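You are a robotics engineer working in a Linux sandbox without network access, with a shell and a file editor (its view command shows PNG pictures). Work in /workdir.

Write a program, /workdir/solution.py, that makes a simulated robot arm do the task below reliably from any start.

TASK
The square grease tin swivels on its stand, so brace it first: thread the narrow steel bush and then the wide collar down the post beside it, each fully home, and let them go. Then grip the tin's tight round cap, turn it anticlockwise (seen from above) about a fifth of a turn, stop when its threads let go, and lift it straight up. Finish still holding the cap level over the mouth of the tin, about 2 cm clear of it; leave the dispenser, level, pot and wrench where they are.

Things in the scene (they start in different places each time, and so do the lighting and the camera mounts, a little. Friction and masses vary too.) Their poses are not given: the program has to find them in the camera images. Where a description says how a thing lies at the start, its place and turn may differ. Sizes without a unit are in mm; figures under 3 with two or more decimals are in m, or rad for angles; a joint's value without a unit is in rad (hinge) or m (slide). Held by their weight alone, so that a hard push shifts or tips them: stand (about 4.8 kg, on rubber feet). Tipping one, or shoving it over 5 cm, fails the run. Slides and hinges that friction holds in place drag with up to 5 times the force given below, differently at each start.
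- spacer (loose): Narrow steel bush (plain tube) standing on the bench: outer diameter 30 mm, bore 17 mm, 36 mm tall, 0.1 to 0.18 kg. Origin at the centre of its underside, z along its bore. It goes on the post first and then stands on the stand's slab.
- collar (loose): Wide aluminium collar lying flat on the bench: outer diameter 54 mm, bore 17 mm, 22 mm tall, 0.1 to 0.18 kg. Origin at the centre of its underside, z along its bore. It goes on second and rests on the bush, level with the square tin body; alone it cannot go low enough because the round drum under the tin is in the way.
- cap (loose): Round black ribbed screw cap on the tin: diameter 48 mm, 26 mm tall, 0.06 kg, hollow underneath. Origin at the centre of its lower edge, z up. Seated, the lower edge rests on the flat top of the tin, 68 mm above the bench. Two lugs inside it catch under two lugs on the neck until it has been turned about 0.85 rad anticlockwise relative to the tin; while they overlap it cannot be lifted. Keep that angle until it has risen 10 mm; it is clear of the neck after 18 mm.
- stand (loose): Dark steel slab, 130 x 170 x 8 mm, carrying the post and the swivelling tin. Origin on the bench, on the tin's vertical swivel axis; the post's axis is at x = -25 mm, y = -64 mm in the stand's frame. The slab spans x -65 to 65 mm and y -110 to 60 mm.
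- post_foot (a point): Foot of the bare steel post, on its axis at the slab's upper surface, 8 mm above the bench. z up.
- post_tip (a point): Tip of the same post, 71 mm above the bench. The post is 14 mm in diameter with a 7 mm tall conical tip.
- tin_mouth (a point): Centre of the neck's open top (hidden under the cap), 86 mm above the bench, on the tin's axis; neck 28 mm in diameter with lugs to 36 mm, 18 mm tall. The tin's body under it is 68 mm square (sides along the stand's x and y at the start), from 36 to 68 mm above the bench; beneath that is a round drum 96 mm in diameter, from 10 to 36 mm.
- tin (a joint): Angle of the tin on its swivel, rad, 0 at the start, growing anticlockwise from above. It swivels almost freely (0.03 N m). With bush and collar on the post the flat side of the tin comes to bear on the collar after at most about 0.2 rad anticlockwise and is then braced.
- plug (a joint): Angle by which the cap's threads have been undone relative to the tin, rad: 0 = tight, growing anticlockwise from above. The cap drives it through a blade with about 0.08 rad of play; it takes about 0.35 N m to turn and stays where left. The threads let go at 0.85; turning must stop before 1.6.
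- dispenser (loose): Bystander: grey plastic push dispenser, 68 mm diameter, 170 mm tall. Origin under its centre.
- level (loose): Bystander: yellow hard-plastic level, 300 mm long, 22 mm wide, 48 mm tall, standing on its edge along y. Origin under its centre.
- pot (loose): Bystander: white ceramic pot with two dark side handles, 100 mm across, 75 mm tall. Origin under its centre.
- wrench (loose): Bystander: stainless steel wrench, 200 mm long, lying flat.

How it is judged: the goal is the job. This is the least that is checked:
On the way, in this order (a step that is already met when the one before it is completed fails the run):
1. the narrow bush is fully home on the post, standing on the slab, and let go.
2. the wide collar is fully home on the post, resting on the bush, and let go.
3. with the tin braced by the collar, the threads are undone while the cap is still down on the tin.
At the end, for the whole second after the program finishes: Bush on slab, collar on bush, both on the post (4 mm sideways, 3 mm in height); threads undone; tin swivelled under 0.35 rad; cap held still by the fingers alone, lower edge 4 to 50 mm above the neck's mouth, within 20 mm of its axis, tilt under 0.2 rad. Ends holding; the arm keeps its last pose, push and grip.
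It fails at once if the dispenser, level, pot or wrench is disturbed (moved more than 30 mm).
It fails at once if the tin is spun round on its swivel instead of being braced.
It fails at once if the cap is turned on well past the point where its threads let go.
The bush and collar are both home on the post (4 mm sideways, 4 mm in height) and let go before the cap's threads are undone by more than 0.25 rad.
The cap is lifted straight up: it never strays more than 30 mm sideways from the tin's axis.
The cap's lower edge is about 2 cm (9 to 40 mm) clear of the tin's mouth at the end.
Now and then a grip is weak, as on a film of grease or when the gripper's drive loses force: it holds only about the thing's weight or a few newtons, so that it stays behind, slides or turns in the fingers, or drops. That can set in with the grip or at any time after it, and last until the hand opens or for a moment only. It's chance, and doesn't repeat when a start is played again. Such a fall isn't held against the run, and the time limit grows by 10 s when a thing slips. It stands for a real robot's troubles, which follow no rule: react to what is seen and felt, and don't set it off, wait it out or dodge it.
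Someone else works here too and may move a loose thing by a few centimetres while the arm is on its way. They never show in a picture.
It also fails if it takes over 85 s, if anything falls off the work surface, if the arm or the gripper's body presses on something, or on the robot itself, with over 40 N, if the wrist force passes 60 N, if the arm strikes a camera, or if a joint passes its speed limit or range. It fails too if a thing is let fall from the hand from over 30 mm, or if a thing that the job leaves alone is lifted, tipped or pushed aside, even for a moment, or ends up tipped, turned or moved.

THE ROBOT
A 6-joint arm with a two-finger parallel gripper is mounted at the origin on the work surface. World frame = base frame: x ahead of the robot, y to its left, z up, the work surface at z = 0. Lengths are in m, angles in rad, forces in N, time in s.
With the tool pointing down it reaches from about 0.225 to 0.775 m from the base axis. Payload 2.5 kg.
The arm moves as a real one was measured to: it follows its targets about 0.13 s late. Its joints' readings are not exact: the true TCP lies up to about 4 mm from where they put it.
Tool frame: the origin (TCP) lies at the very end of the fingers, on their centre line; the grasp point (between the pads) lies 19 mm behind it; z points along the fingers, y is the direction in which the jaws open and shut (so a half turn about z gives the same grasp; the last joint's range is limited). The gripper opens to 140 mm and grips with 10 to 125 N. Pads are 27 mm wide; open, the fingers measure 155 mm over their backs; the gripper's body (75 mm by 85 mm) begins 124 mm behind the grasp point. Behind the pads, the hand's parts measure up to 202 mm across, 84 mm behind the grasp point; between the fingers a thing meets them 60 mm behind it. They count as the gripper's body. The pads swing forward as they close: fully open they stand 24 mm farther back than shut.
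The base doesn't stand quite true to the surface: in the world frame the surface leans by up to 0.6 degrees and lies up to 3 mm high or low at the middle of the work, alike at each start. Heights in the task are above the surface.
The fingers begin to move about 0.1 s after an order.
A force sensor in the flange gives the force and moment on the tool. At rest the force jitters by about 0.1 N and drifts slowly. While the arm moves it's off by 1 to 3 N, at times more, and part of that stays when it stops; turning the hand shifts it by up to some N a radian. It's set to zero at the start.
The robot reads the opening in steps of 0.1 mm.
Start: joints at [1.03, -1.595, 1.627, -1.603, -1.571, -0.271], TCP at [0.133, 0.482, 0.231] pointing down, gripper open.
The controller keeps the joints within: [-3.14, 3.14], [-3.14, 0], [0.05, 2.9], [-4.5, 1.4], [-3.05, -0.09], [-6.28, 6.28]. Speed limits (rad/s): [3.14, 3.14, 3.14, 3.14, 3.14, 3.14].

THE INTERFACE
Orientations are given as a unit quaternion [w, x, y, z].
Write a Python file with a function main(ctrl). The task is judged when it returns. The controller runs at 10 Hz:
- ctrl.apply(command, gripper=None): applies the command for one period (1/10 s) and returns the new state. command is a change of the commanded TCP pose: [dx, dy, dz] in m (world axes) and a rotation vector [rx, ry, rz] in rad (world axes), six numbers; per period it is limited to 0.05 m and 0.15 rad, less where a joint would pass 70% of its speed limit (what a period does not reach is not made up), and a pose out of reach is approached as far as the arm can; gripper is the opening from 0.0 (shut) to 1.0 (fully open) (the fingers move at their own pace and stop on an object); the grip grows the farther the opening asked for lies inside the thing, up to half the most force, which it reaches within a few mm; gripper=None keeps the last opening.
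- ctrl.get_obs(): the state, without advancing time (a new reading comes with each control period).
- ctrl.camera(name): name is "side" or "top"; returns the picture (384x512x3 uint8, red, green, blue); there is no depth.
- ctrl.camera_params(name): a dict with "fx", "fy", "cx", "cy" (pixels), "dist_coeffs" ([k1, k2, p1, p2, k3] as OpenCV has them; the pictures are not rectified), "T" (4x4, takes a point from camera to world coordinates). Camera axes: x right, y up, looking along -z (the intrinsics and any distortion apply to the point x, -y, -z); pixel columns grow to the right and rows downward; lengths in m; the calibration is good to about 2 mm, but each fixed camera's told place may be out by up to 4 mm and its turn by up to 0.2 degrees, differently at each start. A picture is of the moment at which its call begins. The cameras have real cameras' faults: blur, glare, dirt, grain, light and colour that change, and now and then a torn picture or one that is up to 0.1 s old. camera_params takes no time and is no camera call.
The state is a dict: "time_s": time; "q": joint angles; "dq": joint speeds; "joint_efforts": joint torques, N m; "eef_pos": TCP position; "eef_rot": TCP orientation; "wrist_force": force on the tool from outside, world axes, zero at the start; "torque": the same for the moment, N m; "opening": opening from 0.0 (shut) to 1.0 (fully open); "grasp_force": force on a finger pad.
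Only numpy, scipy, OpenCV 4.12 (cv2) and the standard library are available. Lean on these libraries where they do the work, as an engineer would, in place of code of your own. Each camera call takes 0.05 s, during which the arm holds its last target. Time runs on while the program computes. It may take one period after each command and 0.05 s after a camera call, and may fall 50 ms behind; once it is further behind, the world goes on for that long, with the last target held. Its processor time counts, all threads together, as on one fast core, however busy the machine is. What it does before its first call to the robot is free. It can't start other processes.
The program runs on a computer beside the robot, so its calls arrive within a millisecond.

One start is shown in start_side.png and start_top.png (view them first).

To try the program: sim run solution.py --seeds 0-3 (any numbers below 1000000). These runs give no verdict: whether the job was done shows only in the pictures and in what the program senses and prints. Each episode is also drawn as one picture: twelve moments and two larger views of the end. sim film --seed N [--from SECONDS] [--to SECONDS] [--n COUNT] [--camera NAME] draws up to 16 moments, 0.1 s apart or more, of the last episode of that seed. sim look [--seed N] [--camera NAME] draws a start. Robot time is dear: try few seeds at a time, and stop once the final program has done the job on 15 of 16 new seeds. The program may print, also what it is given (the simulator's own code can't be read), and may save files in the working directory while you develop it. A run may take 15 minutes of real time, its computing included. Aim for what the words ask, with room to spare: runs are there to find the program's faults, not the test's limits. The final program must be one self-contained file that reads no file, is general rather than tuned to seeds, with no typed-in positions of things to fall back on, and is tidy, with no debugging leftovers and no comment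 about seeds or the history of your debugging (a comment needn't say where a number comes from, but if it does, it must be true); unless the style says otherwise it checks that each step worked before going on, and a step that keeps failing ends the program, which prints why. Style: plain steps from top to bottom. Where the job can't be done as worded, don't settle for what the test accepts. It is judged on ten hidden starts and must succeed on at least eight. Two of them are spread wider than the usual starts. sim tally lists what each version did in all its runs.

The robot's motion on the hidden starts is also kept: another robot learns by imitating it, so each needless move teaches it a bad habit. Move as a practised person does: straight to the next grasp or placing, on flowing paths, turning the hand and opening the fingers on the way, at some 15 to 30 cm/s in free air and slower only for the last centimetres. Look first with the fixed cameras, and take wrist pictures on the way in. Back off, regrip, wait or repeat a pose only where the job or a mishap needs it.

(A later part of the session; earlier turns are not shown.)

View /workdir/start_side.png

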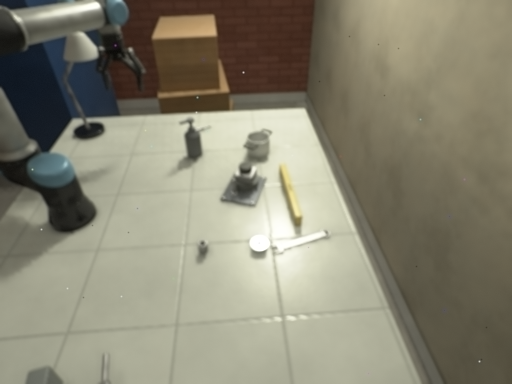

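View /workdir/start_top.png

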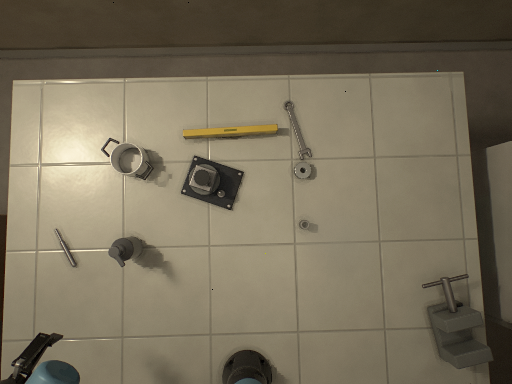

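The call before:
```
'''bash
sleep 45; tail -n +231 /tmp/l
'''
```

```text
30.42 c  477.4  -29.7  114.7 p  477.6  -29.7   96.2 y -0.60 F   0.3   1.9  -1.7 T  0.038 -0.047  0.010 w  84.0 g  0.0
32.27 c  517.0 -211.0  100.0 p  515.9 -205.9  100.6 y -0.60 F   0.1   1.3  -0.6 T -0.004 -0.023 -0.001 w  84.0 g  0.0
32.42 c  517.0 -211.0   97.4 p  516.9 -210.3   99.7 y -0.60 F   0.3   1.6  -0.4 T  0.031 -0.036 -0.010 w  84.0 g  0.0
32.52 c  517.0 -211.0   90.3 p  517.1 -210.9   97.4 y -0.60 F  -0.5   1.7  -0.2 T  0.029 -0.024 -0.002 w  84.0 g  0.0
32.67 c  517.0 -211.0   79.9 p  517.1 -211.1   90.2 y -0.60 F   0.5   1.3   1.3 T  0.042 -0.029 -0.007 w  84.0 g  0.0
32.77 c  517.0 -211.0   67.3 p  517.2 -211.1   81.9 y -0.60 F   0.6   1.6   1.9 T  0.007 -0.008  0.009 w  84.0 g  0.0
32.92 c  517.0 -211.0   53.5 p  517.1 -211.1   67.7 y -0.60 F  -0.4  -0.6   0.9 T  0.008 -0.030 -0.006 w  84.0 g  0.0
33.02 c  517.0 -211.0   39.7 p  517.2 -211.1   56.5 y -0.60 F  -0.3   0.1   0.3 T  0.032 -0.024  0.008 w  84.0 g  0.0
33.17 c  517.0 -211.0   27.1 p  517.1 -211.0   40.7 y -0.60 F   0.7   1.8   0.7 T  0.015 -0.030  0.005 w  84.0 g  0.0
33.27 c  517.0 -211.0   16.7 p  517.1 -211.1   30.3 y -0.60 F   0.6  -0.2   0.2 T  0.028 -0.020  0.019 w  84.0 g  0.0
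33.42 c  517.0 -211.0    9.6 p  517.0 -211.0   17.8 y -0.60 F   1.3   1.3  -0.4 T  0.031 -0.034  0.003 w  84.0 g  0.0
33.52 c  517.0 -211.0    7.0 p  517.0 -210.9   11.9 y -0.60 F   0.1   1.4   0.2 T  0.013 -0.028  0.008 w  84.0 g  0.0
33.67 c  517.0 -211.0    7.0 p  516.9 -210.9    7.6 y -0.60 F   0.4   0.8   0.2 T  0.002 -0.029  0.020 w  84.0 g  0.0
33.77 c  517.0 -211.0    7.0 p  517.0 -210.9    7.1 y -0.60 F   0.4   0.7   0.7 T  0.010 -0.036 -0.003 w  84.0 g  0.0
33.92 c  517.0 -211.0    7.0 p  517.0 -211.0    7.0 y -0.60 F   0.3   0.8   0.7 T -0.001 -0.035  0.008 w  84.0 g  0.0
34.02 c  517.0 -211.0    7.0 p  517.1 -211.1    7.1 y -0.60 F   0.6   0.1   1.2 T -0.102 -0.044  0.019 w  61.7 g  0.0
34.12 c  517.0 -211.0    7.0 p  517.4 -211.3    7.7 y -0.60 F   0.1   1.6   9.2 T  0.210  0.246  0.009 w  49.6 g 62.5
34.22 c  517.0 -211.0    7.0 p  517.5 -211.3    7.7 y -0.60 F  -0.0   1.5   9.2 T  0.255  0.246  0.014 w  49.6 g 62.4
34.32 c  517.0 -211.0    7.0 p  517.4 -211.3    7.6 y -0.60 F   0.1   1.9   9.1 T  0.238  0.264  0.014 w  49.6 g 62.4
34.42 c  517.0 -211.0    7.0 p  517.5 -211.3    7.7 y -0.60 F   0.0   1.6   9.0 T  0.243  0.260  0.021 w  49.6 g 62.4
34.57 c  517.0 -211.0   11.4 p  517.2 -211.1    8.0 y -0.60 F   0.1   1.4  -1.5 T  0.067 -0.007  0.008 w  49.6 g 62.2
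34.67 c  517.0 -211.0   23.1 p  516.7 -210.8   11.4 y -0.60 F   1.0   0.5  -2.3 T  0.040 -0.046  0.008 w  49.6 g 62.2
34.82 c  517.0 -211.0   39.6 p  516.9 -210.9   23.2 y -0.60 F  -0.9   3.1  -4.3 T  0.080 -0.018  0.006 w  49.6 g 62.2
34.92 c  517.0 -211.0   58.5 p  516.8 -210.9   36.2 y -0.60 F  -0.5   0.6  -2.4 T  0.037 -0.017  0.001 w  49.6 g 62.2
35.07 c  517.0 -211.0   77.4 p  517.1 -211.0   57.4 y -0.60 F  -0.0   1.0  -2.9 T  0.026 -0.015  0.005 w  49.6 g 62.2
35.17 c  517.0 -211.0   93.9 p  517.0 -211.0   72.7 y -0.60 F  -0.2   1.7  -1.1 T  0.050 -0.032 -0.007 w  49.6 g 62.2
35.32 c  517.0 -211.0  105.6 p  517.2 -211.1   92.2 y -0.60 F   0.9   1.2  -3.1 T  0.044 -0.025  0.013 w  49.6 g 62.2
36.42 c  493.5 -101.7   97.9 p  498.7 -124.9  100.4 y -0.60 F   0.2  -0.1  -0.3 T -0.024 -0.037  0.010 w  49.6 g 62.2
36.57 c  489.6  -83.3   95.8 p  493.9 -102.8   98.0 y -0.60 F   0.7   0.2  -0.8 T -0.102 -0.068  0.004 w  49.6 g 62.2
36.67 c  485.9  -66.4   94.0 p  490.6  -87.4   96.2 y -0.60 F  -0.2   0.7  -0.6 T  0.017 -0.045  0.002 w  49.6 g 62.2
36.82 c  482.8  -52.0   92.4 p  486.3  -67.6   94.1 y -0.60 F  -0.7   0.8  -0.1 T -0.043 -0.029 -0.003 w  49.6 g 62.2
36.92 c  480.4  -40.7   91.1 p  483.7  -55.6   92.7 y -0.60 F   1.0   2.0  -1.2 T  0.054 -0.041  0.017 w  49.6 g 62.2
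37.07 c  478.8  -33.3   90.3 p  480.7  -41.8   91.2 y -0.60 F   1.5   1.3  -3.4 T  0.025 -0.034 -0.003 w  49.6 g 62.2
37.17 c  478.3  -30.7   90.0 p  479.4  -35.7   90.5 y -0.60 F   0.4   0.7  -2.0 T  0.089 -0.017  0.005 w  49.6 g 62.2
37.32 c  478.3  -30.7   90.0 p  478.4  -31.3   90.0 y -0.60 F  -0.4   1.1  -1.3 T  0.088 -0.000  0.000 w  49.6 g 62.2
37.42 c  478.3  -30.7   90.0 p  478.2  -30.8   89.9 y -0.60 F   0.5   1.6  -1.4 T  0.059 -0.037  0.005 w  49.6 g 62.2
37.52 c  478.3  -30.7   90.0 p  478.2  -30.6   89.9 y -0.60 F   0.6   1.1  -1.6 T  0.039 -0.053 -0.004 w  49.6 g 62.2
37.62 c  478.3  -30.7   88.0 p  478.2  -30.7   89.7 y -0.60 F   0.6   1.2  -1.3 T  0.039 -0.030 -0.001 w  49.6 g 62.2
37.72 c  478.3  -30.7   86.0 p  478.2  -30.6   88.3 y -0.60 F   0.7   1.4  -1.3 T  0.048 -0.031  0.010 w  49.6 g 62.2
37.82 c  478.3  -30.7   84.0 p  478.2  -30.6   86.4 y -0.60 F   0.8   0.8  -2.1 T  0.039 -0.040  0.012 w  49.6 g 62.2
37.92 c  478.3  -30.7   82.0 p  478.2  -30.6   84.4 y -0.60 F  -0.2   0.3  -1.5 T  0.013 -0.035  0.008 w  49.6 g 62.2
38.02 c  478.3  -30.7   80.0 p  478.2  -30.6   82.5 y -0.60 F   0.0   0.9  -1.1 T  0.023 -0.016 -0.003 w  49.6 g 62.2
38.12 c  478.3  -30.7   78.0 p  478.2  -30.6   80.4 y -0.60 F  -0.1   0.8  -0.0 T  0.017 -0.031  0.005 w  49.6 g 62.2
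38.22 c  478.3  -30.7   76.0 p  478.2  -30.6   78.4 y -0.60 F   0.4   0.3  -0.3 T  0.003 -0.026  0.021 w  49.6 g 62.2
38.32 c  478.3  -30.7   74.0 p  478.2  -30.6   76.4 y -0.60 F   0.1   0.7  -0.7 T  0.012 -0.018  0.006 w  49.6 g 62.2
38.42 c  478.3  -30.7   72.0 p  478.2  -30.6   74.5 y -0.60 F   1.4   0.7  -0.7 T  0.005 -0.070  0.026 w  49.6 g 62.2
38.52 c  478.3  -30.7   70.0 p  478.2  -30.8   72.5 y -0.60 F   0.3   0.1  -0.3 T -0.457 -0.154  0.008 w  49.6 g 62.2
38.62 c  478.3  -30.7   68.0 p  478.2  -30.8   70.5 y -0.60 F   0.7  -0.9  -0.1 T -0.531 -0.183  0.015 w  49.6 g 62.2
38.72 c  478.3  -30.8   66.0 p  478.3  -30.9   68.6 y -0.60 F   0.7  -0.2  -0.8 T -0.525 -0.179  0.007 w  49.6 g 62.2
38.82 c  478.3  -30.8   64.0 p  478.3  -30.9   66.6 y -0.60 F  -0.4  -0.2  -1.5 T -0.493 -0.199 -0.003 w  49.6 g 62.2
38.92 c  478.2  -30.9   62.0 p  478.3  -31.0   64.6 y -0.60 F   0.3   0.0  -1.0 T -0.446 -0.214 -0.004 w  49.6 g 62.2
39.02 c  478.2  -30.9   60.0 p  478.3  -31.0   62.6 y -0.60 F   1.1  -0.1  -0.4 T -0.443 -0.224  0.022 w  49.6 g 62.2
39.12 c  478.2  -30.9   58.0 p  478.3  -31.1   60.6 y -0.60 F   1.6   0.6   0.4 T -0.390 -0.255  0.022 w  49.6 g 62.2
39.22 c  478.3  -30.9   56.0 p  478.3  -31.0   58.6 y -0.60 F   0.6   0.1   0.1 T -0.373 -0.238  0.015 w  49.6 g 62.2
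39.32 c  478.3  -30.9   54.0 p  478.3  -31.1   56.6 y -0.60 F   0.7   0.2  -0.9 T -0.371 -0.218 -0.010 w  49.6 g 62.2
39.42 c  478.3  -30.9   52.0 p  478.3  -31.1   54.5 y -0.60 F   0.7   0.3   0.3 T -0.335 -0.211 -0.001 w  49.6 g 62.2
39.52 c  478.3  -30.9   50.0 p  478.8  -31.2   53.4 y -0.60 F  -5.4   3.1  26.8 T  0.661  2.082 -0.022 w  49.6 g 64.4
39.62 c  477.8  -30.7   52.0 p  479.5  -31.3   53.1 y -0.60 F  -7.1   3.8  38.4 T  0.945  3.000 -0.031 w  49.6 g 65.3
39.72 c  477.1  -30.5   54.0 p  479.1  -31.3   53.5 y -0.60 F   2.6  -0.1  12.7 T -0.405 -0.530  0.017 w  49.6 g 63.3
39.82 c  477.2  -30.6   54.5 p  477.8  -31.0   53.9 y -0.60 F   2.8  -2.1  -1.7 T -1.217 -0.948  0.034 w  49.6 g 62.2
39.92 c  477.4  -30.8   52.5 p  477.6  -31.1   54.2 y -0.60 F   2.6  -2.0  -0.2 T -1.146 -0.820  0.012 w  49.6 g 62.3
40.02 c  477.5  -31.0   50.5 p  477.9  -31.2   53.4 y -0.60 F  -4.6   1.6  22.2 T  0.135  1.659 -0.025 w  49.6 g 64.1
40.12 c  477.1  -31.0   52.5 p  478.6  -31.4   53.2 y -0.60 F  -6.4   3.1  32.0 T  0.706  2.419 -0.014 w  49.6 g 64.9
40.22 c  476.5  -30.8   54.5 p  478.2  -31.3   53.6 y -0.60 F   2.3   0.1   7.9 T -0.385 -0.683  0.012 w  49.6 g 63.0
40.32 c  476.5  -30.8   54.5 p  477.2  -31.3   54.2 y -0.60 F   5.3  -3.1  -2.2 T -1.194 -1.582  0.032 w  49.6 g 62.3
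40.42 c  476.5  -30.8   54.5 p  476.6  -30.9   54.4 y -0.60 F   0.2   1.0  -0.0 T  0.027 -0.002  0.003 w  71.9 g  0.0
40.52 c  476.5  -30.8   54.5 p  476.5  -30.8   54.5 y -0.60 F   0.1   0.5  -0.0 T  0.011 -0.014 -0.002 w  76.9 g  0.0
40.62 c  476.5  -30.8   54.5 p  476.5  -30.8   54.5 y -0.60 F   0.4   0.3   0.0 T -0.000 -0.022  0.005 w  76.9 g  0.0
40.72 c  476.5  -30.8   58.1 p  476.4  -30.8   54.9 y -0.60 F   0.5   0.0  -0.7 T  0.004 -0.032  0.012 w  76.9 g  0.0
40.82 c  476.5  -30.8   67.5 p  476.3  -30.8   58.1 y -0.60 F   0.5   0.2  -1.3 T  0.023 -0.040  0.012 w  76.9 g  0.0
40.97 c  476.5  -30.8   80.3 p  476.4  -30.8   67.5 y -0.60 F   0.6   2.4  -0.9 T  0.046 -0.017  0.004 w  76.9 g  0.0
41.07 c  476.5  -30.8   94.2 p  476.4  -30.8   77.7 y -0.60 F  -0.1   0.7  -2.4 T  0.018 -0.032 -0.001 w  76.9 g  0.0
41.22 c  476.5  -30.8  107.0 p  476.6  -30.8   93.3 y -0.60 F   0.1   0.3  -2.1 T  0.049 -0.014 -0.003 w  76.9 g  0.0
42.87 c  516.4   21.5   85.9 p  516.6   21.5   99.7 y -0.60 F   2.3   1.2  -0.3 T  0.026 -0.024  0.007 w  76.9 g  0.0
42.97 c  516.4   21.5   77.4 p  516.5   21.5   89.2 y -0.60 F   0.1   1.5  -0.9 T  0.038 -0.012  0.004 w  76.9 g  0.0
43.07 c  516.4   21.5   74.0 p  516.3   21.5   80.6 y -0.60 F   0.1   1.9   0.5 T  0.023 -0.007  0.012 w  76.9 g  0.0
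43.17 c  516.4   21.5   74.0 p  516.4   21.5   75.9 y -0.60 F  -0.3   1.1  -0.3 T  0.027 -0.012 -0.012 w  76.9 g  0.0
43.27 c  516.4   21.5   74.0 p  516.3   21.5   74.4 y -0.60 F   0.1   0.8  -0.9 T  0.038 -0.016  0.001 w  76.9 g  0.0
43.37 c  516.4   21.5   74.0 p  516.4   21.5   74.1 y -0.60 F  -0.0   1.1  -0.4 T  0.032 -0.007  0.002 w  76.9 g  0.0
43.47 c  516.4   21.5   74.0 p  516.4   21.5   74.0 y -0.60 F  -0.2   1.3  -0.2 T  0.042 -0.009  0.007 w  76.9 g  0.0
43.57 c  516.4   21.5   74.0 p  516.4   21.5   74.0 y -0.60 F   2.7  -0.6   0.8 T -0.450 -0.597  0.003 w  54.7 g  0.6
43.67 c  516.6   21.4   74.1 p  517.8   20.8   74.9 y -0.60 F   6.6  -3.1   4.9 T -1.388 -2.341  0.024 w  44.8 g 61.5
43.77 c  517.0   21.1   74.4 p  517.8   20.7   75.0 y -0.60 F   6.2  -2.6   3.4 T -1.274 -2.147  0.024 w  44.8 g 61.5
43.87 c  517.4   20.9   74.6 p  517.9   20.6   75.0 y -0.60 F   5.5  -2.1   1.7 T -1.037 -1.824  0.032 w  44.8 g 61.6
43.97 c  517.7   20.7   74.8 p  518.0   20.5   75.0 y -0.60 F   4.5  -0.9   0.9 T -0.729 -1.372  0.016 w  44.8 g 61.7
44.07 c  517.9   20.6   74.8 p  518.1   20.5   75.1 y -0.60 F   2.7   0.2   0.9 T -0.451 -0.814  0.010 w  44.8 g 61.7
44.17 c  518.1   20.6   74.9 p  518.1   20.5   75.1 y -0.60 F   1.6   0.5   1.5 T -0.276 -0.368  0.002 w  44.8 g 61.8
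44.27 c  518.1   20.6   75.0 p  518.2   20.5   75.0 y -0.59 F   0.2   0.9   0.8 T -0.134 -0.233 -0.038 w  44.8 g 61.7
44.37 c  518.1   20.5   75.0 p  518.2   20.4   75.1 y -0.56 F   0.8  -0.4   0.4 T -0.607 -0.287 -0.023 w  44.8 g 61.7
44.47 c  518.2   20.5   75.0 p  518.3   20.1   75.1 y -0.51 F   0.8  -1.9  -0.1 T -1.148 -0.334 -0.029 w  44.8 g 61.8
44.57 c  518.2   20.4   75.0 p  518.4   19.9   75.2 y -0.46 F   1.1  -2.7   0.2 T -1.383 -0.485 -0.125 w  44.8 g 61.8
44.67 c  518.3   20.2   75.1 p  518.4   19.8   75.2 y -0.41 F   2.4  -3.1  -1.5 T -1.247 -0.480 -0.112 w  44.8 g 61.8
44.77 c  518.4   19.9   75.0 p  518.5   19.7   75.2 y -0.36 F   2.0  -2.9  -0.5 T -1.059 -0.366 -0.116 w  44.8 g 61.9
44.87 c  518.5   19.7   75.0 p  518.5   19.6   75.1 y -0.31 F  -0.3  -1.7   0.3 T -0.820 -0.091 -0.126 w  44.8 g 61.9
44.97 c  518.5   19.6   75.0 p  518.6   19.5   75.2 y -0.26 F   0.6  -1.3  -0.4 T -0.599 -0.076 -0.211 w  44.8 g 62.0
45.07 c  518.5   19.5   75.0 p  518.6   19.4   75.1 y -0.21 F   1.1  -0.4  -0.0 T -0.425 -0.283 -0.425 w  44.8 g 61.9
45.17 c  518.6   19.4   75.1 p  518.7   19.4   75.2 y -0.16 F   1.6  -0.6  -0.7 T -0.291 -0.362 -0.688 w  44.8 g 61.9
45.27 c  518.6   19.4   75.0 p  518.7   19.2   75.2 y -0.11 F   1.7  -0.7  -0.1 T -0.231 -0.409 -0.887 w  44.8 g 61.9
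45.37 c  518.7   19.3   75.1 p  518.9   19.3   75.2 y -0.06 F   3.0  -0.1   0.7 T -0.049 -0.780 -0.883 w  44.8 g 61.8
45.47 c  518.8   19.2   75.1 p  519.0   19.3   75.2 y -0.01 F   2.5   0.6   0.1 T  0.043 -0.804 -0.884 w  44.8 g 61.8
45.57 c  519.0   19.2   75.1 p  519.0   19.2   75.2 y  0.04 F   2.9   0.2  -1.5 T  0.089 -0.664 -0.894 w  44.8 g 61.8
45.67 c  519.1   19.2   75.1 p  519.1   19.2   75.2 y  0.09 F   1.7  -0.3   0.3 T  0.075 -0.511 -0.879 w  44.8 g 61.9
45.77 c  519.2   19.1   75.1 p  519.2   19.1   75.2 y  0.14 F   1.5   0.4   0.8 T  0.118 -0.264 -0.888 w  44.8 g 61.9
45.87 c  519.2   19.1   75.2 p  519.3   19.1   75.2 y  0.19 F   1.6  -1.0   1.1 T  0.115 -0.196 -0.908 w  44.8 g 61.9
45.97 c  519.3   19.0   75.2 p  519.3   19.1   75.2 y  0.24 F   1.4   1.1   0.7 T  0.207 -0.224 -0.889 w  44.8 g 61.9
46.07 c  519.3   19.0   75.3 p  519.3   19.1   75.2 y  0.29 F   1.0   0.7  -0.0 T  0.234 -0.244 -0.893 w  44.8 g 61.9
46.17 c  519.4   19.0   75.3 p  519.4   19.0   75.3 y  0.34 F   1.0   0.1  -0.4 T  0.235 -0.303 -0.902 w  44.8 g 61.8
46.27 c  519.4   19.0   75.3 p  519.4   19.0   75.3 y  0.39 F   1.7  -0.1  -0.4 T  0.234 -0.393 -0.906 w  44.8 g 61.8
46.37 c  519.4   18.9   75.3 p  519.4   19.0   75.3 y  0.44 F   2.4  -0.1  -0.4 T  0.239 -0.404 -0.898 w  44.8 g 61.8
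46.47 c  519.5   18.9   75.3 p  519.5   19.0   75.3 y  0.49 F   2.2   1.1  -0.7 T  0.322 -0.364 -0.909 w  44.8 g 61.8
46.57 c  519.6   18.9   75.3 p  519.6   19.0   75.3 y  0.54 F   2.5   0.3   0.1 T  0.348 -0.274 -0.908 w  44.8 g 61.9
46.67 c  519.7   18.8   75.3 p  519.6   19.0   75.3 y  0.59 F   2.4   1.0   0.8 T  0.402 -0.188 -0.914 w  44.8 g 61.9
46.77 c  519.8   18.8   75.3 p  519.7   18.9   75.3 y  0.64 F   2.3   1.6   0.1 T  0.457 -0.095 -0.908 w  44.8 g 61.9
46.87 c  519.9   18.8   75.4 p  519.7   19.0   75.3 y  0.68 F   2.6   1.2   0.1 T  0.474 -0.020 -0.901 w  44.8 g 61.9
46.97 c  520.1   18.8   75.4 p  519.8   19.0   75.3 y  0.70 F   1.8   0.3   0.0 T  0.474  0.146 -0.908 w  44.8 g 61.9
47.12 c  520.1   18.8   77.0 p  519.8   19.1   75.4 y  0.70 F   2.4  -0.2  -5.5 T  0.417 -0.228 -0.904 w  44.8 g 62.2
47.22 c  520.1   18.8   78.6 p  519.5   19.1   75.8 y  0.70 F   8.5  -1.3 -22.4 T  0.037 -2.113 -0.884 w  44.6 g 63.4
47.32 c  520.1   18.8   78.6 p  518.6   19.2   76.1 y  0.70 F   4.6  -1.0 -28.4 T -0.021 -0.950 -0.700 w  44.6 g 63.9
47.42 c  520.1   18.8   78.6 p  519.0   19.1   77.2 y  0.70 F -11.2   2.7  20.6 T  0.869  4.828 -0.595 w  44.6 g 68.0
47.57 c  520.1   18.8   78.6 p  519.0   19.4   77.8 y  0.70 F  -2.6   1.7  -4.8 T  1.044  1.593 -0.538 w  44.6 g 66.0
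47.67 c  520.1   18.8   78.6 p  519.0   19.4   77.8 y  0.70 F  -2.5   1.8  -4.9 T  1.066  1.556 -0.538 w  44.6 g 66.0
```

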